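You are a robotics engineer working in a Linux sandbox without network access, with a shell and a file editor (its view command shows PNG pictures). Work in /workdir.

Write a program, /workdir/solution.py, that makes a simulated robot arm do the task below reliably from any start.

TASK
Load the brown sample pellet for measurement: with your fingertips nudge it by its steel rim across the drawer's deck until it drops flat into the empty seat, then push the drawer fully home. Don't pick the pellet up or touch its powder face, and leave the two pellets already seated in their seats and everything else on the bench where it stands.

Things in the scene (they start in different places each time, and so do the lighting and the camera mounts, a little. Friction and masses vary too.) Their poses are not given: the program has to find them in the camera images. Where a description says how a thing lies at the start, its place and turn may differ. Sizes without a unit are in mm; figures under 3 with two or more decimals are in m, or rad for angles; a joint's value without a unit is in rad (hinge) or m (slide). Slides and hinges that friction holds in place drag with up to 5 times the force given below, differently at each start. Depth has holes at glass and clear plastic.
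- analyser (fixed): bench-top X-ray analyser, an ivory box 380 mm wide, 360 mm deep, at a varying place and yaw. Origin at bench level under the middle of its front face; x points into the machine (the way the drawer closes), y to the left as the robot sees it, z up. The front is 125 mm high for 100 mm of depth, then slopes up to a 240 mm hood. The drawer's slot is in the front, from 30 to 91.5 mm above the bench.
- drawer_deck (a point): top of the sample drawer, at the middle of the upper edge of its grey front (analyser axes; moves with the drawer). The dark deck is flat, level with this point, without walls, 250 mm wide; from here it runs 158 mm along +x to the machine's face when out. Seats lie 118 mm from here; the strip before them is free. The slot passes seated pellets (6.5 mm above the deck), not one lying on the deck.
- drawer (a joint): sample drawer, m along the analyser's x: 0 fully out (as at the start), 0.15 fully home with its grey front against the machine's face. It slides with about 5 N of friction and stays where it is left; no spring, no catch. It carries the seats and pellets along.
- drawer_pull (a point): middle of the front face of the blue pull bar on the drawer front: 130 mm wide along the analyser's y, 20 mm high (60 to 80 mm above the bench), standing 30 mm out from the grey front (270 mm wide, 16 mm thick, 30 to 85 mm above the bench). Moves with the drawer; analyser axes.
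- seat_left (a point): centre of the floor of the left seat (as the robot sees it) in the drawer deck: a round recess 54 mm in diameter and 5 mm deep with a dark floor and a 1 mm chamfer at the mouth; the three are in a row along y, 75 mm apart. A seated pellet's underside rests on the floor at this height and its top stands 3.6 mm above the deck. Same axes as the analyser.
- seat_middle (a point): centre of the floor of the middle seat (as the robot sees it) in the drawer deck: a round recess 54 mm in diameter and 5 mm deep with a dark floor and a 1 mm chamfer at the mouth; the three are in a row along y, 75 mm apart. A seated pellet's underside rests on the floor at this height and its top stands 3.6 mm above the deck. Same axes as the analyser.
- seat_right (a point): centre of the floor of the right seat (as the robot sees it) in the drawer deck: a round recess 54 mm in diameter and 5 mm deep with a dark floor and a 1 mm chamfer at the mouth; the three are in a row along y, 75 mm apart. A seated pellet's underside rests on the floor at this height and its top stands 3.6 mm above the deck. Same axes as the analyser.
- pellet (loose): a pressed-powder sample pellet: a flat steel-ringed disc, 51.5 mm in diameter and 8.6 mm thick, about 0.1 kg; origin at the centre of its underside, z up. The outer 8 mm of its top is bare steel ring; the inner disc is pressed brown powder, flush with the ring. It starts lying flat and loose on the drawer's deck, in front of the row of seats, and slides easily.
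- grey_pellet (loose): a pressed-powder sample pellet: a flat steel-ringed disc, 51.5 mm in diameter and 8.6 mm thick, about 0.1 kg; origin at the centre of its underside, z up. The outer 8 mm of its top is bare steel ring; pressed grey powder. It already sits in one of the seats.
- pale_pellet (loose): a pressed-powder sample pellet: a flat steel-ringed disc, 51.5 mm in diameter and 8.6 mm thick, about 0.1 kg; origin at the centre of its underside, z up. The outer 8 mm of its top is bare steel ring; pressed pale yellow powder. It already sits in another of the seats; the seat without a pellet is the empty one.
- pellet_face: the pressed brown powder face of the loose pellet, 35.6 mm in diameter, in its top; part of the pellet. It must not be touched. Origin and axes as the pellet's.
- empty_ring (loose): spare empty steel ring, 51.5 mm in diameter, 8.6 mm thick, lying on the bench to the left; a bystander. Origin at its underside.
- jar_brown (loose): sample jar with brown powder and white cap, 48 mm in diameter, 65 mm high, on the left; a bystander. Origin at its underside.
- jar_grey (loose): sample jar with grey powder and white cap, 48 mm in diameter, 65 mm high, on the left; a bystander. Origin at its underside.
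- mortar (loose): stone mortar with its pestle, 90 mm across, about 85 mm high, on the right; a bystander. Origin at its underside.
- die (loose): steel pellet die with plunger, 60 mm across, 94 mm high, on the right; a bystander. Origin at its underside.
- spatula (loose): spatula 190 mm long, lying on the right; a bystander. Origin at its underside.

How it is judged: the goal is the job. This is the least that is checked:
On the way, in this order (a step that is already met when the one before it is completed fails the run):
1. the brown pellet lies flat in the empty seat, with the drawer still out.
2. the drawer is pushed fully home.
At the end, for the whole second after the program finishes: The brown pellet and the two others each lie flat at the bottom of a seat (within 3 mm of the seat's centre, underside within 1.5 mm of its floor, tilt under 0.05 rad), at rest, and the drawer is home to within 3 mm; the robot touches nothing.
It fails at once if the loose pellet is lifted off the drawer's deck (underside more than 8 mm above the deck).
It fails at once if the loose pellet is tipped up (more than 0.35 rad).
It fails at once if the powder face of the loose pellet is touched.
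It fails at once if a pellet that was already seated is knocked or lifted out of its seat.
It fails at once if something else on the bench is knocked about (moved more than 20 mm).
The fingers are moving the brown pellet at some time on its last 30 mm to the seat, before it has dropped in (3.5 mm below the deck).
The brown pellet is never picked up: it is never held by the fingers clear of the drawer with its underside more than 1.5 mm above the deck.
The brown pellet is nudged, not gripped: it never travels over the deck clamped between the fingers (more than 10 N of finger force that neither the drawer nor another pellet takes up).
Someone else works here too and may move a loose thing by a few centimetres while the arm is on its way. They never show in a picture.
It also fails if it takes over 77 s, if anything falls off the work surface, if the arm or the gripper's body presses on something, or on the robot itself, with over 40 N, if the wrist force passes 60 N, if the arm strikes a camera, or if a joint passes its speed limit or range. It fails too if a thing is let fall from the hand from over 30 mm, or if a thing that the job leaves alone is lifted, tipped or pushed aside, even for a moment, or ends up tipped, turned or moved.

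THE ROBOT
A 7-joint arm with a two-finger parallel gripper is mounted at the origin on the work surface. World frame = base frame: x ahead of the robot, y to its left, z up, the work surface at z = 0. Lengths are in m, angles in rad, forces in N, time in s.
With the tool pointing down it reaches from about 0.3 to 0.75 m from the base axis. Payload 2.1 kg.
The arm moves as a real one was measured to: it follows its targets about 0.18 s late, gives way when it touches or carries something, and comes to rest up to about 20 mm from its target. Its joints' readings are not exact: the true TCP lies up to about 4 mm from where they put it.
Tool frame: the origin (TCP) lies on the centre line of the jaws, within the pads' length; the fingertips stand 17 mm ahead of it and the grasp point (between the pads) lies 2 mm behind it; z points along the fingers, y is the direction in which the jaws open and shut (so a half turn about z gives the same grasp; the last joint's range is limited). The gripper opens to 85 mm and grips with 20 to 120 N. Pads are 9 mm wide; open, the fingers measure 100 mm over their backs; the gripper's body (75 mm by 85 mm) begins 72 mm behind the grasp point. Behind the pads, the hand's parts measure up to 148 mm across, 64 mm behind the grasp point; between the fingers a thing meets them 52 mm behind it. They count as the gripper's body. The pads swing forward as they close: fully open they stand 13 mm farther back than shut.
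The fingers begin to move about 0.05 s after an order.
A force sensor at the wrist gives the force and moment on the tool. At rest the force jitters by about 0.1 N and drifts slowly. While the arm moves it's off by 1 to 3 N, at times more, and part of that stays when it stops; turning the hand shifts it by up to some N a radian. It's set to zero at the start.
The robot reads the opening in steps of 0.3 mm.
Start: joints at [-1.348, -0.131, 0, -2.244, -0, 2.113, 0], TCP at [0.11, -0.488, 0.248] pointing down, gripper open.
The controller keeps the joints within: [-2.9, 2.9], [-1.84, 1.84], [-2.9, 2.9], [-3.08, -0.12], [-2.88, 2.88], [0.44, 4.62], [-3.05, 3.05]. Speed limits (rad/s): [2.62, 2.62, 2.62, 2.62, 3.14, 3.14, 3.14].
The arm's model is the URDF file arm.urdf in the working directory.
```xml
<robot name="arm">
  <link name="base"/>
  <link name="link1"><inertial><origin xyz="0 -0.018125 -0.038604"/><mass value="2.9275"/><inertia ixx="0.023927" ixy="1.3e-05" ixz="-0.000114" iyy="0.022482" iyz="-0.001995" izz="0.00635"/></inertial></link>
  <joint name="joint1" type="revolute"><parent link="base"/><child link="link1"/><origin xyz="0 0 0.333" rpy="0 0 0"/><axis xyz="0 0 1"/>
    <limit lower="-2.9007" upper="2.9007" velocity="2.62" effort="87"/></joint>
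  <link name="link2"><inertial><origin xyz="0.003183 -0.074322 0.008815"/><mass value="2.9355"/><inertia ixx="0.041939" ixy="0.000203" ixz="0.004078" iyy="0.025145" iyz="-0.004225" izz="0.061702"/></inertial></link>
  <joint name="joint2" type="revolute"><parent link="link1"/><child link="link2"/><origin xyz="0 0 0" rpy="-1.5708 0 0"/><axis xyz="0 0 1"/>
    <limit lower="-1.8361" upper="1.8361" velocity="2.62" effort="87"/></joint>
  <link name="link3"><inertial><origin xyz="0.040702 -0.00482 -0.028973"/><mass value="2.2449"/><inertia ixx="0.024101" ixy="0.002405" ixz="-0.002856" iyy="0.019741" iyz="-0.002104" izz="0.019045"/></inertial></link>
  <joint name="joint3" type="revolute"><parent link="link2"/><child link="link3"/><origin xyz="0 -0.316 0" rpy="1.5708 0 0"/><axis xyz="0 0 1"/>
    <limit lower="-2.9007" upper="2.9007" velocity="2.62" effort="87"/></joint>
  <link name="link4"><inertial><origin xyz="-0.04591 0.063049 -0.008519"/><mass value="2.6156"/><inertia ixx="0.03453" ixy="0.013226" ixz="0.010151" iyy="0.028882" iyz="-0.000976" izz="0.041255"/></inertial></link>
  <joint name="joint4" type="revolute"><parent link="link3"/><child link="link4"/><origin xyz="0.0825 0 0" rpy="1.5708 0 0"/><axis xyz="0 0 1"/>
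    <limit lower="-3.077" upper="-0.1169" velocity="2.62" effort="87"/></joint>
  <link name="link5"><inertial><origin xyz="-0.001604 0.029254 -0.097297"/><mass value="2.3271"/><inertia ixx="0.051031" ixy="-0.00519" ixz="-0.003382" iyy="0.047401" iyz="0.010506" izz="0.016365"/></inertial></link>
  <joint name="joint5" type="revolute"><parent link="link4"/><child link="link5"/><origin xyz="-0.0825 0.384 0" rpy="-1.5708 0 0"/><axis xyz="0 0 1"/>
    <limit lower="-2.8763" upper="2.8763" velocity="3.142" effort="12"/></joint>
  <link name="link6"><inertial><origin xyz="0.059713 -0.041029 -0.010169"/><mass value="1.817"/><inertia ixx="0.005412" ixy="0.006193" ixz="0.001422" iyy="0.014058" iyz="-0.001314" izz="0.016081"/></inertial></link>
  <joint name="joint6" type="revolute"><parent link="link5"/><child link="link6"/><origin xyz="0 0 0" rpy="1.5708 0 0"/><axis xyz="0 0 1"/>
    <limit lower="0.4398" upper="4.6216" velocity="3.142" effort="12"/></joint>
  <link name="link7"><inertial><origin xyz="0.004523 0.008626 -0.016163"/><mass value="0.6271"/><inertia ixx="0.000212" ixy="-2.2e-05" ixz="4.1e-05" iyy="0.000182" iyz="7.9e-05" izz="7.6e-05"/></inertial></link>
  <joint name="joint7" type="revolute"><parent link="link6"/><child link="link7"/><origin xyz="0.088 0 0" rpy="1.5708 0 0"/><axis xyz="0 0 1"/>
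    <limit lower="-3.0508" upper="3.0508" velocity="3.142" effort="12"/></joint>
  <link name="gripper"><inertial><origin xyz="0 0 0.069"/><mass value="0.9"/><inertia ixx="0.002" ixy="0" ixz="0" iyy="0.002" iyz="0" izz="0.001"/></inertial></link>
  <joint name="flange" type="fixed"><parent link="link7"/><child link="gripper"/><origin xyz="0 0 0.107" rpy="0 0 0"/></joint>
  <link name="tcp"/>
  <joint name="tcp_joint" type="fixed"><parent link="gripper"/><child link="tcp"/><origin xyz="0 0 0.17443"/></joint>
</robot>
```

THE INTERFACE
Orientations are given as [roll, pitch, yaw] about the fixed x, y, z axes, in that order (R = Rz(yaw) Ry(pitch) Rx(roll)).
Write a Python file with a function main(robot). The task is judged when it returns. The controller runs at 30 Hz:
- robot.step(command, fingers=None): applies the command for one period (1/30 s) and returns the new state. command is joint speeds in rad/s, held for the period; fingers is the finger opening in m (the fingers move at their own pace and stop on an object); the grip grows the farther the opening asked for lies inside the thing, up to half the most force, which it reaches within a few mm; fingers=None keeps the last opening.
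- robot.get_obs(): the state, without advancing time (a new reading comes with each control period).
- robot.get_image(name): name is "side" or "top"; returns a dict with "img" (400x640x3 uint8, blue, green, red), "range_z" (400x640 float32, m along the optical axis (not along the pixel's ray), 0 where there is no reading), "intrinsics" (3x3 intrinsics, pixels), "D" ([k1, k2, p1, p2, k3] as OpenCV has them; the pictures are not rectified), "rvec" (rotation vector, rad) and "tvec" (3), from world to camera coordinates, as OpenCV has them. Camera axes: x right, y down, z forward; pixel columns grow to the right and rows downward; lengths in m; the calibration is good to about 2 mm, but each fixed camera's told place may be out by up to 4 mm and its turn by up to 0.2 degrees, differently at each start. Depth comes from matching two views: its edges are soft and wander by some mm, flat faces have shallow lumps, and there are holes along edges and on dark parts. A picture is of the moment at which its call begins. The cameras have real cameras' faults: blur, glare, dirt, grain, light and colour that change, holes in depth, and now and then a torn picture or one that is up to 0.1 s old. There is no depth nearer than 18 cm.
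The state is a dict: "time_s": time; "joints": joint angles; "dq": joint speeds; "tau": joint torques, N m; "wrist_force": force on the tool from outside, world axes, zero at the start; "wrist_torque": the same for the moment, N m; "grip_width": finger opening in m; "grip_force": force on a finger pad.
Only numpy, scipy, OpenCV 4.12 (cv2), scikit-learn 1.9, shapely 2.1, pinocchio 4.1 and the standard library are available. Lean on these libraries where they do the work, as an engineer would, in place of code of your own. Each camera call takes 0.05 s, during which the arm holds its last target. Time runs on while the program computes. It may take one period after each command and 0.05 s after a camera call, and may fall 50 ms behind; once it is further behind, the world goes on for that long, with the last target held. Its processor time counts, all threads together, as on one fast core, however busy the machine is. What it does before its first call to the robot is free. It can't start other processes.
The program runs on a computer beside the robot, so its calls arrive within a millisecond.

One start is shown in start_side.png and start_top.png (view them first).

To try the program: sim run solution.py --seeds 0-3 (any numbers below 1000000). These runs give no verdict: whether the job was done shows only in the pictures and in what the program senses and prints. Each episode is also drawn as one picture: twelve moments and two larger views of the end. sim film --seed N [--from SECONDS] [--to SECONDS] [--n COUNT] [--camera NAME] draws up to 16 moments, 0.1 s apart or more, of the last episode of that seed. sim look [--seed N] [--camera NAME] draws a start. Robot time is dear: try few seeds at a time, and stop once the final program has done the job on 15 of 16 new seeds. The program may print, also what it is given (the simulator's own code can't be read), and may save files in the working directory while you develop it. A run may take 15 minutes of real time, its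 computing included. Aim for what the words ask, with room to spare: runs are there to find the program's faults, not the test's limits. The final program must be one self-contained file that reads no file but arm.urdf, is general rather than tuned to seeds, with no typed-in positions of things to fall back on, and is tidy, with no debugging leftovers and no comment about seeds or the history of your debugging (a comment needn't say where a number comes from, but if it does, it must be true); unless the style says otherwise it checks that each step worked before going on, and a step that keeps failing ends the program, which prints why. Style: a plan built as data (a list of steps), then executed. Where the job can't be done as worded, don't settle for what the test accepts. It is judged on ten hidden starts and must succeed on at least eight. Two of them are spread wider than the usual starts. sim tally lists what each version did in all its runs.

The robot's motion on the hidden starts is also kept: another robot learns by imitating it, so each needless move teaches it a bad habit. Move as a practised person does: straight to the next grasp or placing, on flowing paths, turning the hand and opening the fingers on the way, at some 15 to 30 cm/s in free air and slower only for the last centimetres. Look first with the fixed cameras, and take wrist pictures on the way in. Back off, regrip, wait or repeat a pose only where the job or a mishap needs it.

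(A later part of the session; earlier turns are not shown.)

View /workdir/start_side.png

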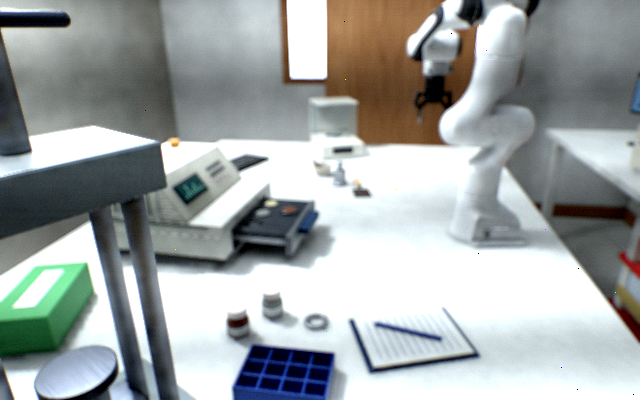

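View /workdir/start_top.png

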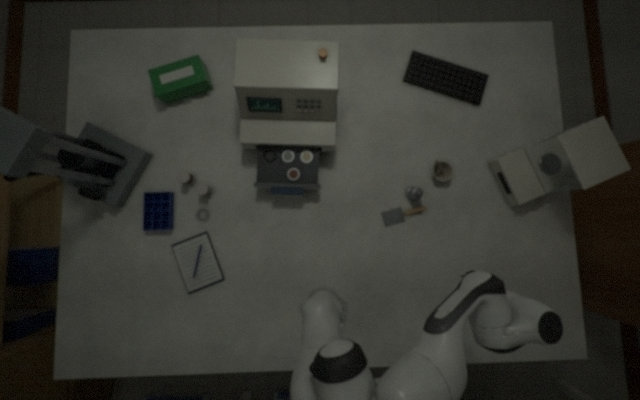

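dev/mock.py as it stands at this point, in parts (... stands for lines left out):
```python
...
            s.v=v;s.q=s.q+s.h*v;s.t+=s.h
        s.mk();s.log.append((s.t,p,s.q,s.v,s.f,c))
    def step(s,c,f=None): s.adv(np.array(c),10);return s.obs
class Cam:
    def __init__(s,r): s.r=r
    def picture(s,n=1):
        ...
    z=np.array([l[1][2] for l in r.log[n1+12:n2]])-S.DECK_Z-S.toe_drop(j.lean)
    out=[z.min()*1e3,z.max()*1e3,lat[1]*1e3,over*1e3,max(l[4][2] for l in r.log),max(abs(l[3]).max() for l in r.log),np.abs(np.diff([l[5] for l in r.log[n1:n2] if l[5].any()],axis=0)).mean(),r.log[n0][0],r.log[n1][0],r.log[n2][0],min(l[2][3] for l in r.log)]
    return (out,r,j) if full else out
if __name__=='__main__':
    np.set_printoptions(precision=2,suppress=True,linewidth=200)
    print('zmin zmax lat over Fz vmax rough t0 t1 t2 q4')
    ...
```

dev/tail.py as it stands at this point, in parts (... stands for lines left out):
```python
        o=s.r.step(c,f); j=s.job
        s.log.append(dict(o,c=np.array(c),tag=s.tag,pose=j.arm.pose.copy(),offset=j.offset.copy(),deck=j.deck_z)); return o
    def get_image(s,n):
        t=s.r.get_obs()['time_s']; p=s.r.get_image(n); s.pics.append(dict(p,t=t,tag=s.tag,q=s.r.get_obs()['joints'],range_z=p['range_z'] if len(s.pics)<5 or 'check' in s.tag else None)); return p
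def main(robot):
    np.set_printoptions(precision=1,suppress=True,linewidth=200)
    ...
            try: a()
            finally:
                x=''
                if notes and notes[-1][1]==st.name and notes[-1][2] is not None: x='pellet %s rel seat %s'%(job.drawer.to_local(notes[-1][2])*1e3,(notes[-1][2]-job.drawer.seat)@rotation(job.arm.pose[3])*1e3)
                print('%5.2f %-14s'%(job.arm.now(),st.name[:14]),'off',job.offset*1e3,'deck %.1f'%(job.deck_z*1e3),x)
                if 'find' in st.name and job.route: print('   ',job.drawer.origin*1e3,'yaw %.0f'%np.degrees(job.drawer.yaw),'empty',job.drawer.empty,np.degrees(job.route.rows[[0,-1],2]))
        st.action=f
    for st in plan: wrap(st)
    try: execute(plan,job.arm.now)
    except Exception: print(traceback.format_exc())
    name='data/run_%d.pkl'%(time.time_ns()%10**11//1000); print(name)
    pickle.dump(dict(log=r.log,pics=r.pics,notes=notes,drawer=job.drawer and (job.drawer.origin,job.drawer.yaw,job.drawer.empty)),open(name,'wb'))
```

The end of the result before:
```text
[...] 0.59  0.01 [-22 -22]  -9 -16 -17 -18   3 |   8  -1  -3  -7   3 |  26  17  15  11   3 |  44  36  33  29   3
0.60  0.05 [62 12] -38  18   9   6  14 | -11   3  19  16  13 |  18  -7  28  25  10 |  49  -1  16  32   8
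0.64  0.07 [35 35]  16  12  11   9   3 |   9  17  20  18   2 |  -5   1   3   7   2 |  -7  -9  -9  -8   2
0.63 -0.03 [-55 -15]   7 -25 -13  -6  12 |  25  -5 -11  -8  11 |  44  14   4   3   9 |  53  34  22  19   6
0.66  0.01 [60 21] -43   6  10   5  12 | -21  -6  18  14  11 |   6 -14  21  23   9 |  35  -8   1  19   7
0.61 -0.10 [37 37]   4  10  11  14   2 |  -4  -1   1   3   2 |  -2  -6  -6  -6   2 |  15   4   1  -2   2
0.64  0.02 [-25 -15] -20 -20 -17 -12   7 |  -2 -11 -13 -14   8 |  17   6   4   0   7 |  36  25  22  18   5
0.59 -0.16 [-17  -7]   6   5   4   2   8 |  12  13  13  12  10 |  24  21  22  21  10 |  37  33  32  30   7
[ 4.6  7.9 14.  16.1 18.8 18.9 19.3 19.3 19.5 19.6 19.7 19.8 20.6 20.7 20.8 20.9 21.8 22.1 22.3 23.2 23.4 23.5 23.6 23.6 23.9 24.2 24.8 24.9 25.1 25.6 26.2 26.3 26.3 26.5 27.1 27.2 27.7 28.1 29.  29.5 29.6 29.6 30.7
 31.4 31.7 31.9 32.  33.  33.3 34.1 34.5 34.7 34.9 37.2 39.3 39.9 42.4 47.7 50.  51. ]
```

```bash
cd /workdir; cat > dev/pl.py <<'E'
import sys;sys.path.insert(0,'dev')
from lib import *
import pickle,glob
np.set_printoptions(precision=1,suppress=True,linewidth=220)
for f in sorted(glob.glob('data/run_*.pkl')):
    d=pickle.load(open(f,'rb'));o=[]
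    for t in d['pics'][:2]:
        cam=Camera(t);z=t['range_z'];P=cam.origin+cam.rays[z>0]*z[z>0][:,None]
        P=P[(abs(P[:,2])<.02)&(abs(P[:,0]-.4)<.6)&(abs(P[:,1])<.8)];P[:,:2]-=cam.origin[:2]
        for i in range(3):
            A=np.c_[P[:,:2],np.ones(len(P))];k=np.linalg.lstsq(A,P[:,2],rcond=None)[0];r=A@k-P[:,2];P=P[abs(r)<2.5*r.std()]
        o.append(k*[1140,1140,1e3])
    print(f,*o,'offset',d['log'][-1]['offset']*1e3)
E
python3 dev/pl.py
```

```text
data/run_5903394.pkl [0.2 1.6 1.8] [0.4 1.4 1.9] offset [0. 0.]
data/run_90708126.pkl [ 2.9 -0.2 -0.4] [ 3.2 -0.1 -0.4] offset [0. 0.]
data/run_96391489.pkl [-1.   4.4 -4.1] [-0.9  4.4 -4.1] offset [-5.5  8.4]
```

```bash
cd /workdir; cat > solution.py <<'E'
"""Nudge the brown pellet into the empty seat of the analyser's drawer and push the drawer home.

The fingers stand a little apart and push the pellet's rim like a fork, so the pellet centres
itself between them without being gripped. The hand leans back, which keeps the pellet in sight
of the top camera: the camera steers the push, and a light touch on the deck sets its height.
"""
from collections import deque
from dataclasses import dataclass
from typing import Callable

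import cv2
import numpy as np
import pinocchio as pin
from scipy.interpolate import BPoly
from scipy.optimize import least_squares
from scipy.special import ndtr

cv2.setNumThreads(1)

# The drawer, in its own axes: origin at the deck point, x into the machine, z above the bench.
DECK_Z, DECK_LENGTH, DECK_HALF_WIDTH = 0.085, 0.158, 0.125
FRONT_X = -0.008
PULL_X, PULL_HALF_WIDTH, PULL_Z, PULL_TOP = -0.038, 0.065, 0.070, 0.080
MACHINE_HALF_WIDTH, MACHINE_FRONT_TOP = 0.190, 0.125
TRAVEL = 0.150
SEATS = np.array([[0.118, 0.075], [0.118, 0.0], [0.118, -0.075]])
SEAT_R, SEAT_DEPTH = 0.027, 0.005
PELLET_R, FACE_R, PELLET_H = 0.02575, 0.0178, 0.0086
LOOSE_TOP = DECK_Z + PELLET_H
SEATED_TOP = LOOSE_TOP - SEAT_DEPTH

# The hand. Its pose is [x, y, z, heading, lean], taken midway between the fingertips.
TIP_AHEAD, TIP_TO_WRIST, PAD_WIDTH, PAD_THICKNESS = 0.017, 0.298, 0.009, 0.0075
FORK_GAP = 0.034
FORK_DEPTH = np.sqrt(PELLET_R ** 2 - (FORK_GAP / 2) ** 2)
LEANS = np.radians([20, 24, 28, 32])
MIN_WRIST_RADIUS = 0.295   # any nearer to the base axis and the elbow nears its stop
STANDOFF = 0.016           # room left behind the pellet when the fingers come down
SKIM = 0.0016              # height of the fingertips over the deck while they push
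HOVER = 0.030

PERIOD = 1 / 30
TIME_BUDGET = 60.0
UP = np.array([0.0, 0.0, 1.0, 0.0, 0.0])


class StepFailed(Exception):
    """A step did not have its effect; the message says why."""


def unit(angle):
    return np.stack([np.cos(angle), np.sin(angle)], axis=-1)


def rotation(angle):
    return np.column_stack([unit(angle), unit(angle + np.pi / 2)])


def forward(heading):
    """A unit step of the hand's pose along the heading."""
    return np.array([np.cos(heading), np.sin(heading), 0.0, 0.0, 0.0])


def ease(u):
    u = np.clip(u, 0.0, 1.0)
    return u * u * (3 - 2 * u)


def bezier(*points):
    return BPoly(np.array(points)[:, None], [0.0, 1.0])


@dataclass
class Drawer:
    """Where the drawer stands when it is out, and which of its seats is empty."""
    origin: np.ndarray
    yaw: float
    empty: int = 0

    def to_world(self, xy):
        return self.origin + np.asarray(xy) @ rotation(self.yaw).T

    def to_local(self, xy):
        return (xy - self.origin) @ rotation(self.yaw)

    @property
    def seat(self):
        return self.to_world(SEATS[self.empty])


# ---------------------------------------------------------------------------------- seeing

@dataclass
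class Picture:
    """A colour image, and the discs [x, y, radius] at deck level that the arm hides in it."""
    image: np.ndarray
    hidden: np.ndarray


def merge(pictures):
    """The median of several pictures, which sheds grain and torn frames."""
    images = np.sort([picture.image for picture in pictures], axis=0)
    return Picture(images[len(images) // 2], np.vstack([picture.hidden for picture in pictures]))


def clearance(xy, discs):
    """How far each place lies outside all of the discs."""
    return (np.linalg.norm(np.asarray(xy)[..., None, :] - discs[:, :2], axis=-1) - discs[:, 2]).min(axis=-1)


class TopCamera:
    """Finds the drawer and the pellets in the top camera's pictures."""

    def __init__(self, robot):
        self.robot = robot
        shot = robot.get_image("top")
        self.intrinsics, self.distortion, self.depth = shot["intrinsics"], shot["D"], shot["range_z"]
        self.axes = cv2.Rodrigues(np.asarray(shot["rvec"], float))[0]
        self.origin = -self.axes.T @ np.ravel(shot["tvec"])
        height, width = self.depth.shape
        pixels = np.mgrid[:width, :height].T.astype(np.float32)
        plane = cv2.undistortPoints(pixels.reshape(-1, 1, 2), self.intrinsics, self.distortion)
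        self.rays = np.dstack([plane.reshape(height, width, 2), np.ones((height, width))]) @ self.axes
        self.level()

    def cloud(self, stride=1):
        depth, rays = self.depth[::stride, ::stride], self.rays[::stride, ::stride]
        return self.origin + rays[depth > 0] * depth[depth > 0][:, None]

    def level(self):
        """Correct the camera's told tilt and height so that the bench lies at z = 0."""
        bench = self.cloud(4) - [*self.origin[:2], 0.0]
        bench = bench[abs(bench[:, 2]) < 0.02]
        if len(bench) < 1000:
            return
        for _ in range(3):
            terms = np.column_stack([bench[:, :2], np.ones(len(bench))])
            plane = np.linalg.lstsq(terms, bench[:, 2], rcond=None)[0]
            misfit = terms @ plane - bench[:, 2]
            bench = bench[abs(misfit) < 2.5 * misfit.std()]
        turn = cv2.Rodrigues(np.array([-plane[1], plane[0], 0.0]))[0]
        self.rays, self.axes = self.rays @ turn.T, self.axes @ turn.T
        self.origin = self.origin - [0.0, 0.0, plane[2]]

    def hidden_by(self, balls):
        """The discs at deck level that balls [x, y, z, radius] hide."""
        scale = (self.origin[2] - LOOSE_TOP) / (self.origin[2] - balls[:, 2:3])
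        return np.hstack([self.origin[:2] + (balls[:, :2] - self.origin[:2]) * scale, balls[:, 3:] * scale])

    def picture(self, balls):
        shot = self.robot.get_image("top")
        self.depth = shot["range_z"]
        return Picture(shot["img"], self.hidden_by(balls))

    def patch(self, picture, centre, z, radius):
        """Places on the plane at height z, and colours, of the unhidden pixels within radius of centre."""
        point = self.axes @ (np.array([*centre, z]) - self.origin)
        u, v = cv2.projectPoints(point[None], np.zeros(3), np.zeros(3),
                                 self.intrinsics, self.distortion)[0].ravel().astype(int)
        n = int(1.3 * radius * self.intrinsics[0, 0] / point[2]) + 2
        window = np.s_[max(v - n, 0):v + n + 1, max(u - n, 0):u + n + 1]
        rays = self.rays[window]
        xy = self.origin[:2] + rays[..., :2] * (z - self.origin[2]) / rays[..., 2:]
        keep = (np.linalg.norm(xy - centre, axis=-1) < radius) & (clearance(xy, picture.hidden) > 0.005)
        return xy[keep], picture.image[window][keep].astype(float)

    def fit_disc(self, picture, centre, z, outer=PELLET_R):
        """Fit a blurred disc with a ring round it. Returns its centre and the colours of its face,
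        ring and surround, or None if too little of it shows."""
        reach = outer + 0.007
        full = np.pi * (reach * self.intrinsics[0, 0] / (self.origin[2] - z)) ** 2
        for attempt in range(4):
            xy, colours = self.patch(picture, centre, z, reach)
            if len(xy) < 0.4 * full:
                return None
            offsets, weights = xy - centre, np.ones((len(xy), 1))

            def paint(p):
                r = np.linalg.norm(offsets - p[:2], axis=1)
                face, disc = ndtr((FACE_R - r) / p[2]), ndtr((outer - r) / p[2])
                basis = np.column_stack([face, disc - face, 1 - disc, offsets * (1 - disc)[:, None]])
                tones = np.linalg.lstsq(basis * weights, colours * weights, rcond=None)[0]
                return basis @ tones - colours, tones[:3]

            guess = [0.0, 0.0, 0.004]
            for _ in range(2 if attempt else 0):
                misfit = np.linalg.norm(paint(guess)[0], axis=1, keepdims=True)
                weights = 1 / (1 + (misfit / (3 * np.median(misfit) + 1)) ** 2)
            fit = least_squares(lambda p: (paint(p)[0] * weights).ravel(), guess, x_scale=0.003, max_nfev=6,
                                bounds=([-0.01, -0.01, 0.003], [0.01, 0.01, 0.006]), ftol=1e-3)
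            centre = centre + fit.x[:2]
            if attempt and np.linalg.norm(fit.x[:2]) < 0.0005:
                break
        return centre, paint(fit.x)[1]

    def outline_drawer(self):
        """The drawer's rough pose, from matching its outline against the latest depth picture."""
        cell, half, corner, shape = 0.005, 48, np.array([0.1, -0.7]), (180, 280)
        cloud = self.cloud()
        cells = np.floor((cloud[:, :2] - corner) / cell).astype(int)
        inside = ((cells >= 0) & (cells < shape)).all(axis=1)
        heights = np.full(shape, -1.0)
        heights[tuple(cells[inside].T)] = cloud[inside, 2]

        def levels(z):
            masks = [abs(z - level) < 0.018 for level in (0.0, DECK_Z, MACHINE_FRONT_TOP)]
            return np.dstack(masks).astype(np.float32)

        seen, matches = levels(heights), []
        grid = np.stack(np.mgrid[-half:half + 1, -half:half + 1], axis=-1) * cell
        for yaw in np.radians(np.arange(-44, 45, 4)):
            local = grid @ rotation(yaw) + SEATS[1]
            x, y = local[..., 0], abs(local[..., 1])
            model = np.full(x.shape, -1.0)
            model[(x > PULL_X - 0.03) & (x < DECK_LENGTH + 0.09) & (y < MACHINE_HALF_WIDTH)] = 0.0
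            model[(x > DECK_LENGTH) & (model == 0.0)] = MACHINE_FRONT_TOP
            model[(x > FRONT_X) & (x < DECK_LENGTH) & (y < DECK_HALF_WIDTH)] = DECK_Z
            model[(x > PULL_X) & (x < FRONT_X) & (y < PULL_HALF_WIDTH)] = PULL_TOP
            template = levels(model)
            _, score, _, best = cv2.minMaxLoc(cv2.matchTemplate(seen, template, cv2.TM_CCORR))
            middle = corner + (np.array(best[::-1]) + half + 0.5) * cell
            matches.append((score / template.sum(), Drawer(middle - rotation(yaw) @ SEATS[1], yaw)))
        score, drawer = max(matches, key=lambda match: match[0])
        if score < 0.5:
            raise StepFailed("no analyser with its drawer out is in sight")
        return drawer

    def find_drawer(self, picture):
        """The drawer's exact pose, from its row of seats; the darkest seat is the empty one."""
        fits = [self.fit_disc(picture, seat, SEATED_TOP) for seat in self.outline_drawer().to_world(SEATS)]
        if None in fits:
            raise StepFailed("the seats are hidden")
        empty = int(np.argmin([tones[1].mean() for _, tones in fits]))
        fits[empty] = self.fit_disc(picture, fits[empty][0], DECK_Z - SEAT_DEPTH, SEAT_R) or fits[empty]
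        centres = np.array([centre for centre, _ in fits])
        row = centres[0] - centres[2]
        yaw = np.arctan2(-row[0], row[1])
        drawer = Drawer(centres.mean(axis=0) - rotation(yaw) @ SEATS[1], yaw, empty)
        if np.linalg.norm(drawer.to_world(SEATS) - centres, axis=1).max() > 0.003:
            raise StepFailed("the three seats were not found in a row")
        return drawer

    def find_pellet(self, picture, near, radius, z=LOOSE_TOP):
        """The centre of the brown pellet within radius of `near`, or None if it is not plainly seen."""
        xy, colours = self.patch(picture, near, z, radius + FACE_R)
        if len(xy) < 40:
            return None
        redness = (colours[:, 2] - colours[:, 1]) / (colours[:, 2] + colours[:, 1] + 20)
        reddest = xy[np.argsort(redness)[-30:]]
        company = (np.linalg.norm(reddest[:, None] - reddest, axis=-1) < FACE_R)
        fit = self.fit_disc(picture, reddest[company[company.sum(axis=1).argmax()]].mean(axis=0), z)
        if fit is None:
            return None
        centre, (face, ring, deck) = fit
        brown = face[2] * ring[1] > 1.25 * face[1] * ring[2]
        ringed = ring.mean() > 1.1 * max(deck.mean(), face[0])
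        return centre if brown and ringed and np.linalg.norm(centre - near) < radius else None

    def drawer_travel(self, picture, drawer, near):
        """How far in the drawer stands, from the edge between its blue pull bar and its grey front."""
        xy, colours = self.patch(picture, drawer.to_world([FRONT_X + near, 0.0]), PULL_TOP, PULL_HALF_WIDTH)
        x, y = (drawer.to_local(xy) - [FRONT_X, 0.0]).T
        keep = (abs(x - near + 0.004) < 0.016) & (abs(y) < PULL_HALF_WIDTH - 0.01)
        if keep.sum() < 40:
            return None
        x, blueness = x[keep], (colours[:, 0] - colours[:, 2])[keep]
        fit = least_squares(lambda p: p[1] + p[2] * ndtr((p[0] - x) / 0.004) - blueness,
                            [near, 0.0, 30.0], x_scale=[0.001, 1, 1], loss="soft_l1", f_scale=4)
        return fit.x[0] if fit.x[2] > 3 else None


# ---------------------------------------------------------------------------------- moving

class Arm:
    """Makes the fingertips follow a stream of poses, making up for the arm's lag and friction."""

    # The arm's impedance (per joint, and at the flange) and friction, fitted to its torque readings.
    JOINT_STIFFNESS = np.diag([40.0, 30, 50, 25, 35, 25, 10])
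    JOINT_DAMPING = np.diag([4.0, 6, 5, 5, 3, 2, 1])
    FLANGE_STIFFNESS = np.diag([400.0] * 3 + [15.0] * 3)
    FLANGE_DAMPING = np.diag([37.0] * 3 + [2.0] * 3)
    FRICTION = np.array([0.77, 1.19, 0.68, 0.97, 0.85, 0.56, 0.51])
    TORQUE_BIAS = np.array([-0.3, -1.12, -0.22, 1.0, 0.11, 0.1, 0.0])
    LEAD = 0.1                       # an order takes this long to act
    GAIN_P, GAIN_D, GAIN_I = 0.8, 0.08, 3.0
    CREEP, CREEP_GAIN = 0.006, 2.0   # friction is fed forward in full above this joint speed
    LOWER = np.array([-2.9, -1.84, -2.9, -3.08, -2.88, 0.44, -3.05]) + 0.03
    UPPER = np.array([2.9, 1.84, 2.9, -0.12, 2.88, 4.62, 3.05]) - 0.03
    MAX_SPEED, MAX_FORCE = 2.0, 48.0

    # The outline of the forearm, wrist and hand as balls: joint, centre in its frame, radius.
    BALLS = [(5, (0, 0, -0.28), 0.06), (5, (0, 0.02, -0.2), 0.058), (5, (0, 0.06, -0.12), 0.04),
             (5, (0, 0.075, -0.06), 0.043), (5, (0, 0.085, 0), 0.052),
             (6, (0, 0, -0.015), 0.05), (6, (0, 0, 0.015), 0.05), (6, (0.045, 0.01, 0), 0.05),
             (6, (0.088, 0.055, 0), 0.045), (6, (0.088, 0, 0), 0.047), (6, (0.088, -0.04, 0), 0.047),
             (7, (0, 0, 0.08), 0.045), (7, (0.058, 0.028, 0.082), 0.026), (7, (0.028, 0.058, 0.082), 0.026),
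             (7, (0, 0, 0.14), 0.04), (7, (0, 0, 0.175), 0.036),
             *[(7, (0, side * y, z), radius) for side in (1, -1)
               for y, z, radius in ((0.05, 0.215, 0.018), (0.032, 0.25, 0.013), (0.021, 0.28, 0.005))]]

    def __init__(self, robot):
        self.robot = robot
        self.model = pin.buildModelFromUrdf("arm.urdf")
        self.data = self.model.createData()
        self.tcp, self.flange = self.model.getFrameId("tcp"), self.model.getFrameId("gripper")
        self.target = self.joints()
        self.pose = self.measured()
        self.wanted = deque([(self.now(), self.target, np.zeros(7))], maxlen=8)
        self.integral = np.zeros(7)
        self.force = np.zeros(3)

    def now(self):
        return self.robot.get_obs()["time_s"]

    def joints(self):
        return np.array(self.robot.get_obs()["joints"])

    def tip_frame(self, joints):
        pin.framesForwardKinematics(self.model, self.data, joints)
        return self.data.oMf[self.tcp] * pin.SE3(np.eye(3), np.array([0.0, 0.0, TIP_AHEAD]))

    def jacobian(self, joints, frame):
        return pin.computeFrameJacobian(self.model, self.data, joints, frame, pin.LOCAL_WORLD_ALIGNED)

    def balls(self, joints):
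        pin.forwardKinematics(self.model, self.data, joints)
        return np.array([[*self.data.oMi[joint].act(np.array(centre, float)), radius]
                         for joint, centre, radius in self.BALLS])

    def measured(self):
        """The hand's pose according to the joint readings."""
        tip = self.tip_frame(self.joints())
        axes = tip.rotation
        return np.array([*tip.translation, np.arctan2(axes[0, 1], -axes[1, 1]), np.arcsin(axes[2, 0])])

    def velocity(self):
        """The rate of change of the wanted pose."""
        _, joints, speed = self.wanted[-1]
        twist = self.jacobian(joints, self.tcp) @ speed
        linear = twist[:3] + np.cross(twist[3:], TIP_AHEAD * self.tip_frame(joints).rotation[:, 2])
        return np.array([*linear, twist[5], twist[3:5] @ unit(self.pose[3] - np.pi / 2)])

    def solve(self, pose, joints, rounds=3):
        """Inverse kinematics near `joints`; the third joint stays put, which keeps the elbow upright."""
        axes = pin.rpy.rpyToMatrix(np.pi, -pose[4], pose[3])
        for _ in range(rounds):
            tip = self.tip_frame(joints)
            shift = pose[:3] - tip.translation - TIP_AHEAD * (axes[:, 2] - tip.rotation[:, 2])
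            error = np.concatenate([shift, pin.log3(axes @ tip.rotation.T)])
            jac = self.jacobian(joints, self.tcp) * [1, 1, 0, 1, 1, 1, 1]
            change = jac.T @ np.linalg.solve(jac @ jac.T + 1e-4 * np.eye(6), error)
            largest = abs(change).max()
            joints = np.clip(joints + change / max(1.0, largest / 0.4), self.LOWER + 0.02, self.UPPER - 0.02)
            if largest < 1e-4:
                break
        return joints

    def step(self, pose, push=np.zeros(3)):
        """One control period towards `pose`, leaning on the world with the force `push`."""
        obs = self.robot.get_obs()
        then, previous, previous_speed = self.wanted[-1]
        when = obs["time_s"] + self.LEAD
        joints = self.solve(pose, previous)
        speed = (joints - previous) / (when - then)
        acceleration = np.clip((speed - previous_speed) / (when - then), -3.0, 3.0)
        self.wanted.append((when, joints, speed))
        times, places, speeds = zip(*self.wanted)
        due, due_speed = (np.array([np.interp(obs["time_s"], times, column) for column in np.transpose(rows)])
                          for rows in (places, speeds))
        error = due - obs["joints"]
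        self.integral = np.clip(self.integral + self.GAIN_I * PERIOD * np.clip(error, -0.01, 0.01), -0.06, 0.06)

        jac = self.jacobian(joints, self.flange)
        stiffness = self.JOINT_STIFFNESS + jac.T @ self.FLANGE_STIFFNESS @ jac
        damping = self.JOINT_DAMPING + jac.T @ self.FLANGE_DAMPING @ jac
        torque = (damping @ speed + pin.crba(self.model, self.data, joints) @ acceleration + self.TORQUE_BIAS
                  + self.FRICTION * np.tanh((speed + self.CREEP_GAIN * error) / self.CREEP)
                  + self.jacobian(joints, self.tcp)[:3].T @ push)
        target = (joints + np.linalg.solve(stiffness, torque) + self.integral
                  + self.GAIN_P * error + self.GAIN_D * (due_speed - obs["dq"]))
        command = (np.clip(target, self.LOWER, self.UPPER) - self.target) / PERIOD
        command /= max(1.0, abs(command).max() / self.MAX_SPEED)
        self.target = self.target + command * PERIOD
        self.pose = np.array(pose)
        self.force += 0.6 * (self.robot.step(command, FORK_GAP)["wrist_force"] - self.force)

    def restart(self, pose):
        """Drop the motion under way and carry on from `pose`, at rest."""
        when, joints, _ = self.wanted[-1]
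        self.wanted.clear()
        self.wanted.append((when, self.solve(pose, joints), np.zeros(7)))
        self.pose = np.array(pose)

    def ticks(self):
        """The time since the start of a move, once per control period."""
        start = self.wanted[-1][0] - self.LEAD
        if self.now() - start > 6 * PERIOD:
            start = self.now() - PERIOD
        while True:
            yield self.now() - start

    def glide(self, points, speed, end_velocity=np.zeros(5)):
        """Follow a Bezier curve from the present pose, carrying on from the present motion and ending
        with end_velocity. Yields the time left after each period."""
        curve, entry = bezier(self.pose, *points), self.velocity()
        steps = np.diff(curve(np.linspace(0, 1, 20)), axis=0)
        duration = 0.35 + np.linalg.norm(steps * [1, 1, 1, 0.2, 0.2], axis=1).sum() / speed
        for t in self.ticks():
            u = min(t / duration, 1.0)
            self.step(curve(ease(u)) + duration * u * (1 - u) * (entry * (1 - u) ** 2 - end_velocity * u ** 2))
            if t > 0.3 and np.linalg.norm(self.force) > 25.0:
                self.restart(self.measured())
                raise StepFailed("the hand ran into something")
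            yield duration - t
            if u == 1.0:
                return

    def move(self, points, speed):
        for _ in self.glide(points, speed):
            pass


def most_lean(xy, heading):
    """The most that the hand can lean back with its fingertips at xy."""
    for lean in np.linspace(LEANS[-1], 0.0, 33):
        if np.linalg.norm(xy - TIP_TO_WRIST * np.sin(lean) * unit(heading)) > MIN_WRIST_RADIUS:
            break
    return lean


def fork_reach(lean):
    """How far ahead of the fingertips the centre of a pellet lies when it rests against both."""
    return FORK_DEPTH + PAD_WIDTH / 2 * np.cos(lean)


def toe_drop(lean):
    """How far the lowest edge of a leaning fingertip lies below its middle."""
    return PAD_WIDTH / 2 * np.sin(lean)


@dataclass
class Route:
    """The pellet's way to the seat: rows of [x, y, hand heading] against the distance gone."""
    distances: np.ndarray
    rows: np.ndarray

    @property
    def length(self):
        return self.distances[-1]

    def at(self, distance):
        """The row at this distance; beyond its ends the route runs straight on along the heading."""
        row = np.array([np.interp(distance, self.distances, column) for column in self.rows.T])
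        row[:2] += (distance - np.clip(distance, 0.0, self.length)) * unit(row[2])
        return row


def plan_route(drawer, pellet, standoff):
    """Choose among smooth curves to the seat the plainest one that keeps the pellet in the fork, keeps
    pellet and fingers clear of the seated pellets, and starts with a finger over the deck."""
    start, seat = drawer.to_local(pellet), SEATS[drawer.empty]
    if np.linalg.norm(seat - start) < 0.01:
        start[0] = min(start[0], seat[0]) - 0.005
    chord = np.linalg.norm(seat - start)
    bearings = np.arctan2(*(seat - start)[::-1]) + np.radians(np.arange(-60, 61, 10))
    grid = np.meshgrid(bearings, bearings, np.radians([-18, -9, 0, 9, 18]), np.radians([-12, 0, 12]))
    first, last, first_slant, last_slant = (axis.ravel() for axis in grid)

    def curves(which, u):
        ends = np.ones((len(first[which]), 1))
        curve = bezier(ends * start, start + chord / 3 * unit(first[which]),
                       seat - chord / 3 * unit(last[which]), ends * seat)
        turning = (last + last_slant - first - first_slant)[which] * ease(u)[:, None]
        return curve(u), curve(u, 1), (first + first_slant)[which] + turning

    def lack(amount, scale):
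        return np.maximum(amount / scale, 0.0) ** 2

    places, tangents, headings = curves(np.s_[:], np.linspace(0, 1, 11))
    ahead, across = unit(headings), unit(headings + np.pi / 2) * (FORK_GAP + PAD_THICKNESS) / 2
    rates = np.linalg.norm(tangents, axis=-1)
    slant = np.arccos(np.clip((tangents * ahead).sum(axis=-1) / rates, -1, 1)).max(axis=0)
    fingers = places - fork_reach(LEANS[0]) * ahead + np.array([across, -across])
    landing = fingers[:, 0] - (standoff + PAD_WIDTH / 2) * ahead[0]
    on_deck = np.minimum(landing[..., 0] - FRONT_X, DECK_HALF_WIDTH - abs(landing[..., 1])).max(axis=0)
    cost = (rates.mean(axis=0) / 0.01 + abs(headings[-1] - headings[0]) / 0.4 + (slant / 0.25) ** 2
            + lack(slant - 0.4, 0.03) + lack(0.010 - on_deck, 0.002)
            + lack(abs(headings).max(axis=0) - 1.2, 0.15)
            + lack(FRONT_X + PELLET_R * 0.8 - places[..., 0].min(axis=0), 0.002))
    for other in np.delete(SEATS, drawer.empty, axis=0):
        cost += lack(2 * PELLET_R + 0.010 - np.linalg.norm(places - other, axis=-1).min(axis=0), 0.002)
        cost += lack(PELLET_R + 0.017 - np.linalg.norm(fingers - other, axis=-1).min(axis=(0, 1)), 0.002)
        cost += lack(PELLET_R + 0.017 - np.linalg.norm(landing - other, axis=-1).min(axis=0), 0.001)
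    places, _, headings = curves([np.argmin(cost)], np.linspace(0, 1, 200))
    places = drawer.to_world(places[:, 0])
    distances = np.r_[0.0, np.linalg.norm(np.diff(places, axis=0), axis=1).cumsum()]
    return Route(distances, np.column_stack([places, headings + drawer.yaw]))


# ---------------------------------------------------------------------------------- the job

class Job:
    """The steps of the job, and what they learn for one another."""

    def __init__(self, robot):
        self.camera = TopCamera(robot)
        self.arm = Arm(robot)
        self.drawer = self.pellet = self.route = self.lean = self.pull_at_start = self.seat_picture = None
        self.standoff = STANDOFF
        self.deck_z = DECK_Z               # the deck's height according to the joint readings
        self.offset = np.zeros(2)          # where the camera sees the fork, less where the joints put it
        self.sightings = deque(maxlen=3)   # the latest measurements of that offset
        self.left_unseen_at = None         # where the fork left a pellet that the arm was hiding

    def balls(self, joints):
        return self.arm.balls(joints) + [*self.offset, 0.0, 0.0]

    def picture(self, frames=1):
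        pictures = [self.camera.picture(self.balls(self.arm.joints())) for _ in range(frames)]
        return merge(pictures) if frames > 1 else pictures[0]

    def view_of(self, xy, joints):
        """How much room there is between this place and the arm's outline, as the camera sees it."""
        return clearance(xy, self.camera.hidden_by(self.balls(joints)))

    def spot_pellet(self, picture):
        """Look for the brown pellet anywhere on the deck."""
        return self.camera.find_pellet(picture, self.drawer.to_world([DECK_LENGTH / 2 - 0.02, 0.0]), DECK_HALF_WIDTH)

    def fork_pose(self, distance, height):
        """The hand's pose with the fork at this distance along the route and this height over the deck."""
        x, y, heading = self.route.at(distance)
        xy = np.array([x, y]) - self.offset - fork_reach(self.lean) * unit(heading)
        return np.array([*xy, self.deck_z + toe_drop(self.lean) + height, heading, self.lean])

    def fork_place(self):
        """Where a pellet resting in the fork lies, according to the joint readings."""
        pose = self.arm.measured()
        return pose[:2] + fork_reach(pose[4]) * unit(pose[3])

    def aim(self, pellet):
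        """Plan the route from here, and the lean that best shows the pellet without whirling the wrist."""
        self.pellet, self.route = pellet, plan_route(self.drawer, pellet, self.standoff)
        x, y, heading = self.route.at(-self.standoff - fork_reach(LEANS[0]))
        stations = np.linspace(0.0, self.route.length, 6)
        joints, choices = self.arm.joints(), []
        for self.lean in np.unique(np.minimum(LEANS, most_lean(np.array([x, y]), heading))):
            postures = [joints]
            for distance in stations:
                postures.append(self.arm.solve(self.fork_pose(distance, SKIM), postures[-1], 15))
            joints, postures = postures[1], postures[1:]
            views = np.clip([self.view_of(self.route.at(distance)[:2], posture) / PELLET_R
                             for distance, posture in zip(stations, postures)], 0.0, 1.0)
            whirl = abs(np.diff(postures, axis=0)).max() / max(stations[1], 0.005)
            choices.append((views @ [0.15, 0.05, 0.15, 0.3, 0.35, 0.0] - (whirl / 30) ** 2 - 0.6 * self.lean, self.lean))
        self.lean = max(choices)[1]

    def survey(self):
        picture = self.picture(3)
        self.drawer = self.camera.find_drawer(picture)
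        self.pull_at_start = self.camera.drawer_travel(picture, self.drawer, 0.0)
        pellet = self.spot_pellet(picture)
        if pellet is None or self.pull_at_start is None:
            raise StepFailed("the brown pellet or the pull bar is not in sight")
        self.aim(pellet)

    def reach_behind_pellet(self):
        """Fly to just above the landing place, and aim anew if the pellet is moved meanwhile."""
        for _ in range(4):
            pellet = self.fly_and_watch()
            if pellet is None:
                return
            self.aim(pellet)
        raise StepFailed("the pellet does not stay in one place")

    def fly_and_watch(self):
        """Returns the pellet's new place as soon as it is seen to have moved, otherwise None on arrival."""
        arm = self.arm
        goal = self.fork_pose(-self.standoff, HOVER)
        far = np.linalg.norm(goal[:2] - arm.pose[:2])
        looks, missing = [1.2, 0.8, 0.5, 0.25, 0.0], False
        for left in arm.glide([goal + UP * min(0.1, far / 4), goal], 0.25, -0.05 * UP):
            if looks and left <= looks[0] and self.view_of(self.pellet, arm.joints()) > 0.012:
                looks = [look for look in looks if look < left]
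                pellet = self.spot_pellet(self.picture())
                if pellet is not None and np.linalg.norm(pellet - self.pellet) > 0.005:
                    return pellet
                missing = pellet is None
        if missing:
            raise StepFailed("the pellet is no longer seen where it was")
        return None

    def step_back_and_look(self):
        """Take the hand out of the camera's way and find the pellet again."""
        arm = self.arm
        back = arm.pose - 0.015 * forward(arm.pose[3])
        aside = back - 0.07 * forward(arm.pose[3])
        aside[2] = DECK_Z + 0.05
        aside[4] = min(LEANS[0], most_lean(aside[:2], aside[3]))
        arm.move([back, back + (aside[2] - back[2]) * UP, aside], 0.2)
        pellet = self.spot_pellet(self.picture(3))
        if pellet is None:
            raise StepFailed("the pellet is not to be seen on the deck")
        if self.left_unseen_at is not None and np.linalg.norm(pellet - self.left_unseen_at) < 0.015:
            self.offset = pellet - self.left_unseen_at
            self.sightings.append(self.offset)
        self.left_unseen_at = None
        self.aim(pellet)

    def touch_deck(self):
        """Lower the fingertips until they feel the deck."""
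        arm = self.arm
        expected = self.fork_pose(-self.standoff, 0.0)
        creep, margin, calm = 0.012, 0.006, deque(maxlen=10)

        def touching(threshold):
            calm.append(arm.force[2])
            return arm.force[2] - np.median(calm) > threshold

        if not any(touching(4.0) for _ in arm.glide([expected + margin * UP], 0.15, -creep * UP)):
            for t in arm.ticks():
                arm.step(expected + (margin - creep * t) * UP)
                if touching(1.3) or creep * t > 2 * margin + 0.003:
                    break
        pose = arm.measured()
        arm.restart(pose)
        deck_z = pose[2] - toe_drop(pose[4])
        if deck_z > DECK_Z + margin:
            self.standoff += 0.006
            raise StepFailed("the fingers met something above the deck")
        if deck_z < DECK_Z - margin:
            self.standoff -= 0.004
            raise StepFailed("the fingers missed the deck")
        self.deck_z = deck_z
        arm.restart(self.fork_pose(-self.standoff, 0.0))

    def nudge_into_seat(self):
        """Skim along the route, steering by where the camera sees the pellet, until it is in the seat."""
        arm, route = self.arm, self.route
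        distance, speed, last, next_look = -self.standoff, 0.0, 0.0, 0.0
        calm, steer = deque(maxlen=20), np.zeros(2)
        for t in arm.ticks():
            dt, last = t - last, t
            # Until the camera has seen the pellet in the fork, it is not pushed over the seat's edge.
            end = route.length + 0.002 if self.sightings else max(route.length - 0.02, 0.0)
            turning = abs(route.at(distance + 0.01)[2] - route.at(distance)[2]) / 0.01
            speed = min(speed + 0.15 * dt, 0.06 / (1 + turning / 20), 0.014 + 1.1 * (end - distance))
            distance = min(distance + speed * dt, end)
            if self.sightings:
                wish = 5.0 * (np.median(self.sightings, axis=0) - self.offset)
                steer += 0.5 * (wish / max(1.0, np.linalg.norm(wish) / (0.5 * speed)) - steer)
                self.offset = self.offset + steer * dt
            arm.step(self.fork_pose(distance, SKIM * ease(t / 0.15)))
            calm.append(arm.force.copy())
            load = arm.force - np.median(calm, axis=0) if t > 0.6 else np.zeros(3)
            if load[2] > 1.5 and route.length - distance > 0.012:
                self.deck_z += 0.0002
            if np.linalg.norm(load[:2]) > 3.5 or distance >= end:
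                break
            if t > next_look and 0.004 < distance < route.length - 0.012:
                fork = self.fork_place()
                if self.view_of(fork + self.offset, arm.joints()) > 0.008:
                    next_look = t + 0.17
                    pellet = self.camera.find_pellet(self.picture(), fork + self.offset, 0.016)
                    if pellet is not None:
                        self.sightings.append(pellet - fork)
        if distance < min(end, route.length - 0.005):
            arm.restart(arm.measured())
            raise StepFailed("the pellet or the fingers caught on something")
        if not self.sightings:
            self.left_unseen_at = route.at(distance)[:2] - self.offset
            raise StepFailed("the arm hides the pellet from the camera")

    def pull_pose(self, travel):
        """The hand's pose with the fingertips on the pull bar of a drawer that is this far in."""
        yaw = self.drawer.yaw
        lean = min(LEANS[0], most_lean(self.drawer.to_world([PULL_X - 0.03, 0.0]), yaw))
        xy = self.drawer.to_world([PULL_X + travel - PAD_WIDTH / 2, 0.0]) - self.offset
        return np.array([*xy, PULL_Z - 0.002 + self.deck_z - DECK_Z, yaw, lean])

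    def reach_pull_bar(self):
        """Draw back from the pellet and swing down in front of the pull bar, picturing the seats."""
        arm = self.arm
        goal, out = self.pull_pose(-0.012), self.pull_pose(-0.030)
        back = arm.pose - 0.015 * forward(arm.pose[3]) + 0.008 * UP
        high = back - 0.02 * forward(arm.pose[3]) + 0.04 * UP
        high[4] = goal[4]
        looks, pictures = [0.3, 0.18, 0.06], []
        for left in arm.glide([back, high, out + 0.07 * UP, out + 0.03 * UP, goal], 0.18, 0.03 * forward(goal[3])):
            if looks and left <= looks[0]:
                looks.pop(0)
                pictures.append(self.picture())
        self.seat_picture = merge(pictures)
        if np.linalg.norm(arm.measured()[:3] - goal[:3]) > 0.012:
            raise StepFailed("the hand did not get in front of the pull bar")

    def check_seated(self):
        """A pellet that still rests on the seat's edge lies off centre, back along the way it came."""
        pellet = self.camera.find_pellet(self.seat_picture, self.drawer.seat, 0.03, SEATED_TOP)
        if pellet is None:
            raise StepFailed("the pellet is not seen at the seat")
        miss = np.linalg.norm(pellet - self.drawer.seat - 0.0005 * unit(self.route.rows[-1, 2]))
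        if miss > 0.002:
            raise StepFailed(f"the pellet lies {1000 * miss:.1f} mm off its place")

    def rise_and_look(self):
        """Come up from in front of the pull bar and find the pellet again."""
        arm = self.arm
        arm.move([arm.pose - 0.01 * forward(arm.pose[3]) + 0.03 * UP, arm.pose + 0.065 * UP], 0.2)
        pellet = self.spot_pellet(self.picture(3))
        if pellet is None:
            raise StepFailed("the pellet is not to be seen on the deck")
        self.aim(pellet)

    def push_drawer_home(self):
        """Push until the drawer stops against the machine, then draw back from it."""
        arm = self.arm
        inward, origin = forward(self.drawer.yaw), self.pull_pose(0.0)
        travel = (arm.pose - origin) @ inward
        speed, last, idle, effort, drags = 0.03, 0.0, arm.force @ inward[:3], 0.0, []
        for t in arm.ticks():
            dt, last = t - last, t
            limit = 0.04 if travel < 0.003 else min(0.16, 0.025 + 3.5 * max(TRAVEL - 0.004 - travel, 0.0))
            speed = min(speed + 0.4 * dt, limit)
            travel += speed * dt
            resistance = idle - arm.force @ inward[:3]
            reached = (arm.measured() - origin) @ inward
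            if reached < TRAVEL - 0.02:
                effort += 0.25 * (0.85 * np.clip(resistance, 0.0, 27.0) - effort)
                if reached > 0.02:
                    drags.append(resistance)
            arm.step(origin + travel * inward, effort * inward[:3])
            drag = np.median(drags) if len(drags) > 3 else 27.0
            if resistance > drag + 8.0 or travel - reached > 0.03 or np.linalg.norm(arm.force) > arm.MAX_FORCE:
                break
        arm.restart(arm.measured())
        arm.move([arm.pose - 0.025 * inward + 0.005 * UP, self.pull_pose(reached - 0.05) + 0.025 * UP], 0.2)
        if reached < TRAVEL - 0.010:
            raise StepFailed(f"the drawer stuck {1000 * (TRAVEL - reached):.0f} mm short of home")

    def check_home(self):
        edge = self.camera.drawer_travel(self.picture(3), self.drawer, TRAVEL)
        if edge is None:
            raise StepFailed("the pull bar is not seen at the machine's face")
        short = TRAVEL - (edge - self.pull_at_start)
        if short > 0.0025:
            raise StepFailed(f"the drawer stands {1000 * short:.1f} mm short of home")

    def return_to_pull_bar(self):
        travel = (self.arm.pose - self.pull_pose(0.0)) @ forward(self.drawer.yaw)
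        self.arm.move([self.pull_pose(travel + 0.03)], 0.15)


@dataclass
class Step:
    """An action that raises StepFailed unless it worked, and how to go on if it did not."""
    name: str
    action: Callable
    recovery: Callable = None
    resume_at: str = None
    tries: int = 3


def build_plan(job):
    reach, push = "reach behind the pellet", "push the drawer home"
    return [
        Step("find the drawer and the pellet", job.survey),
        Step(reach, job.reach_behind_pellet, job.step_back_and_look),
        Step("touch the deck", job.touch_deck, job.step_back_and_look, reach),
        Step("nudge the pellet into the seat", job.nudge_into_seat, job.step_back_and_look, reach, tries=4),
        Step("reach the pull bar", job.reach_pull_bar, tries=1),
        Step("confirm that the pellet is seated", job.check_seated, job.rise_and_look, reach),
        Step(push, job.push_drawer_home, job.return_to_pull_bar, tries=2),
        Step("confirm that the drawer is home", job.check_home, job.return_to_pull_bar, push, tries=2),
    ]


def execute(plan, clock):
    """Run the steps in order; raises StepFailed if one keeps failing or cannot be recovered from."""
    names = [step.name for step in plan]
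    failures = dict.fromkeys(names, 0)
    index = 0
    while index < len(plan):
        step = plan[index]
        try:
            step.action()
            index += 1
        except StepFailed as reason:
            failures[step.name] += 1
            if failures[step.name] >= step.tries or clock() > TIME_BUDGET:
                raise StepFailed(f"could not {step.name}: {reason}") from reason
            print(f"Did not {step.name}: {reason}. Trying again.")
            if step.recovery:
                step.recovery()
            index = names.index(step.resume_at or step.name)


def main(robot):
    job = Job(robot)
    try:
        execute(build_plan(job), job.arm.now)
        print("The pellet is seated and the drawer is home.")
    except StepFailed as reason:
        print(f"Gave up: {reason}.")
E
python3 - <<'E'
s=open('/workdir/dev/mock.py').read()
a=s.index('class Cam:');b=s.index("if __name__")
s=s[:a]+'''class Cam(S.TopCamera):
    def __init__(s,r): s.r=r;s.origin=np.array([.34,.015,1.23])
    def picture(s,b):
        s.r.adv(np.zeros(7),15);return S.Picture(np.zeros((2,2)),s.hidden_by(b))
    def find_pellet(s,im,near,rad,*a):
        return s.job.pellet if rad>.1 else near-s.job.offset+s.err
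def episode(seed,var=.2,full=False):
    rng=np.random.default_rng(seed);r=Mock(rng,var);S.TopCamera=Cam
    j=S.Job(r);j.camera.job=j;j.camera.err=rng.uniform(-4e-3,4e-3,2)
    j.drawer=S.Drawer(np.array([rng.uniform(.42,.55),rng.uniform(-.17,.17)]),rng.uniform(-.33,.33),rng.integers(3))
    j.aim(j.drawer.to_world([rng.uniform(.03,.058),rng.uniform(-.07,.07)]))
    r.ext=lambda p,v:np.array([0,0,max(0,(S.DECK_Z+S.toe_drop(j.lean)-p[2])*2e4-60*v[2]*(p[2]<S.DECK_Z+S.toe_drop(j.lean)))])
    j.reach_behind_pellet();n0=len(r.log);j.touch_deck();n1=len(r.log)
    j.nudge_into_seat();n2=len(r.log);r.ext=lambda p,v:np.zeros(3)
    pe=j.arm.pose.copy();lat=(j.arm.measured()-pe)[:2]@S.rotation(pe[3]);j.reach_pull_bar()
    over=max((l[1][:2]-pe[:2])@S.unit(pe[3]) for l in r.log[n2:n2+12])
    z=np.array([l[1][2] for l in r.log[n1+12:n2]])-S.DECK_Z-S.toe_drop(j.lean)
    L=np.array([[*j.drawer.to_local(l[1][:2]+j.offset),l[1][2]] for l in r.log[n2:]]);m=(L[:,0]<.0)&(L[:,0]>-.05)&(np.arange(len(L))<L[:,0].argmin())
    out=[np.degrees(j.lean),z.min()*1e3,z.max()*1e3,lat[1]*1e3,over*1e3,(L[m,2].min()-.085)*1e3,max(l[4][2] for l in r.log),max(abs(l[3]).max() for l in r.log[:n0]),max(abs(l[3]).max() for l in r.log[n1:n2]),max(abs(l[3]).max() for l in r.log[n2:]),r.log[n0][0],r.log[n2][0],r.log[-1][0],min(l[2][3] for l in r.log),max(abs(l[2][6]) for l in r.log)]
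    return (out,r,j) if full else out
def run(s):
    try: return '%2d '%s+' '.join('%6.2f'%v for v in episode(s))
    except S.StepFailed as e: return '%d %s'%(s,e)
if __name__=='__main__':
    from multiprocessing import Pool
    print('   '+' '.join('%6s'%s for s in 'lean zmin zmax lat over bar Fz vfly vpush vback t0 t2 t3 q4 q7'.split()))
    for l in Pool(4).map(run,range(int(sys.argv[1]))):print(l)
'''
open('/workdir/dev/mock.py','w').write(s)
s=open('/workdir/dev/tail.py').read()
s=s.replace("p=s.r.get_image(n); s.pics.append(dict(p,t=t,tag=s.tag,q=s.r.get_obs()['joints'],","q=s.r.get_obs()['joints']; p=s.r.get_image(n); s.pics.append(dict(p,t=t,tag=s.tag,q=q,")
s=s.replace("c,a[1:]))","c,(a[0].hidden,*a[1:])))").replace("@rotation(job.arm.pose[3])","@rotation(job.route.rows[-1,2])").replace("[[0,-1],2]))","[[0,-1],2]),'lean %.0f'%np.degrees(job.lean))").replace("print(traceback.format_exc())","print(traceback.format_exc()[-600:])")
open('/workdir/dev/tail.py','w').write(s)
E
OMP_NUM_THREADS=1 python3 dev/mock.py 60
cat > dev/t2.py <<'E'
import sys;sys.path.insert(0,'.')
import solution as S,pickle,glob,time,numpy as np
np.set_printoptions(precision=1,suppress=True,linewidth=220)
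class R:
    def __init__(s,p):s.p=p;s.i=0
    def get_image(s,n):s.i+=1;return s.p[s.i-1]
    def get_obs(s):return dict(joints=s.p[s.i]['q'],time_s=0)
for f in sys.argv[1:]:
    d=pickle.load(open(f,'rb'));r=R(d['pics']+d['pics'][-1:]);t=time.time();j=S.Job(r);j.survey();print(f,time.time()-t,j.drawer.to_local(j.pellet)*1e3,np.degrees(j.lean))
    t=time.time();j.aim(j.pellet);print('aim',time.time()-t)
    while r.i<len(d['pics']):
        p=d['pics'][r.i];fk=j.fork_place();h=j.arm.measured()[3];pic=j.picture();t=time.time();c=j.spot_pellet(pic);t=time.time()-t
        print('  %.1f %-8s'%(p['t'],p['tag'][:8]),'%.0fms'%(t*1e3),c is not None and (j.drawer.to_local(c)*1e3,(c-fk)@S.rotation(h)*1e3,round(S.clearance(c,pic.hidden)*1e3)))
E
OMP_NUM_THREADS=1 python3 dev/t2.py data/run_*.pkl
```

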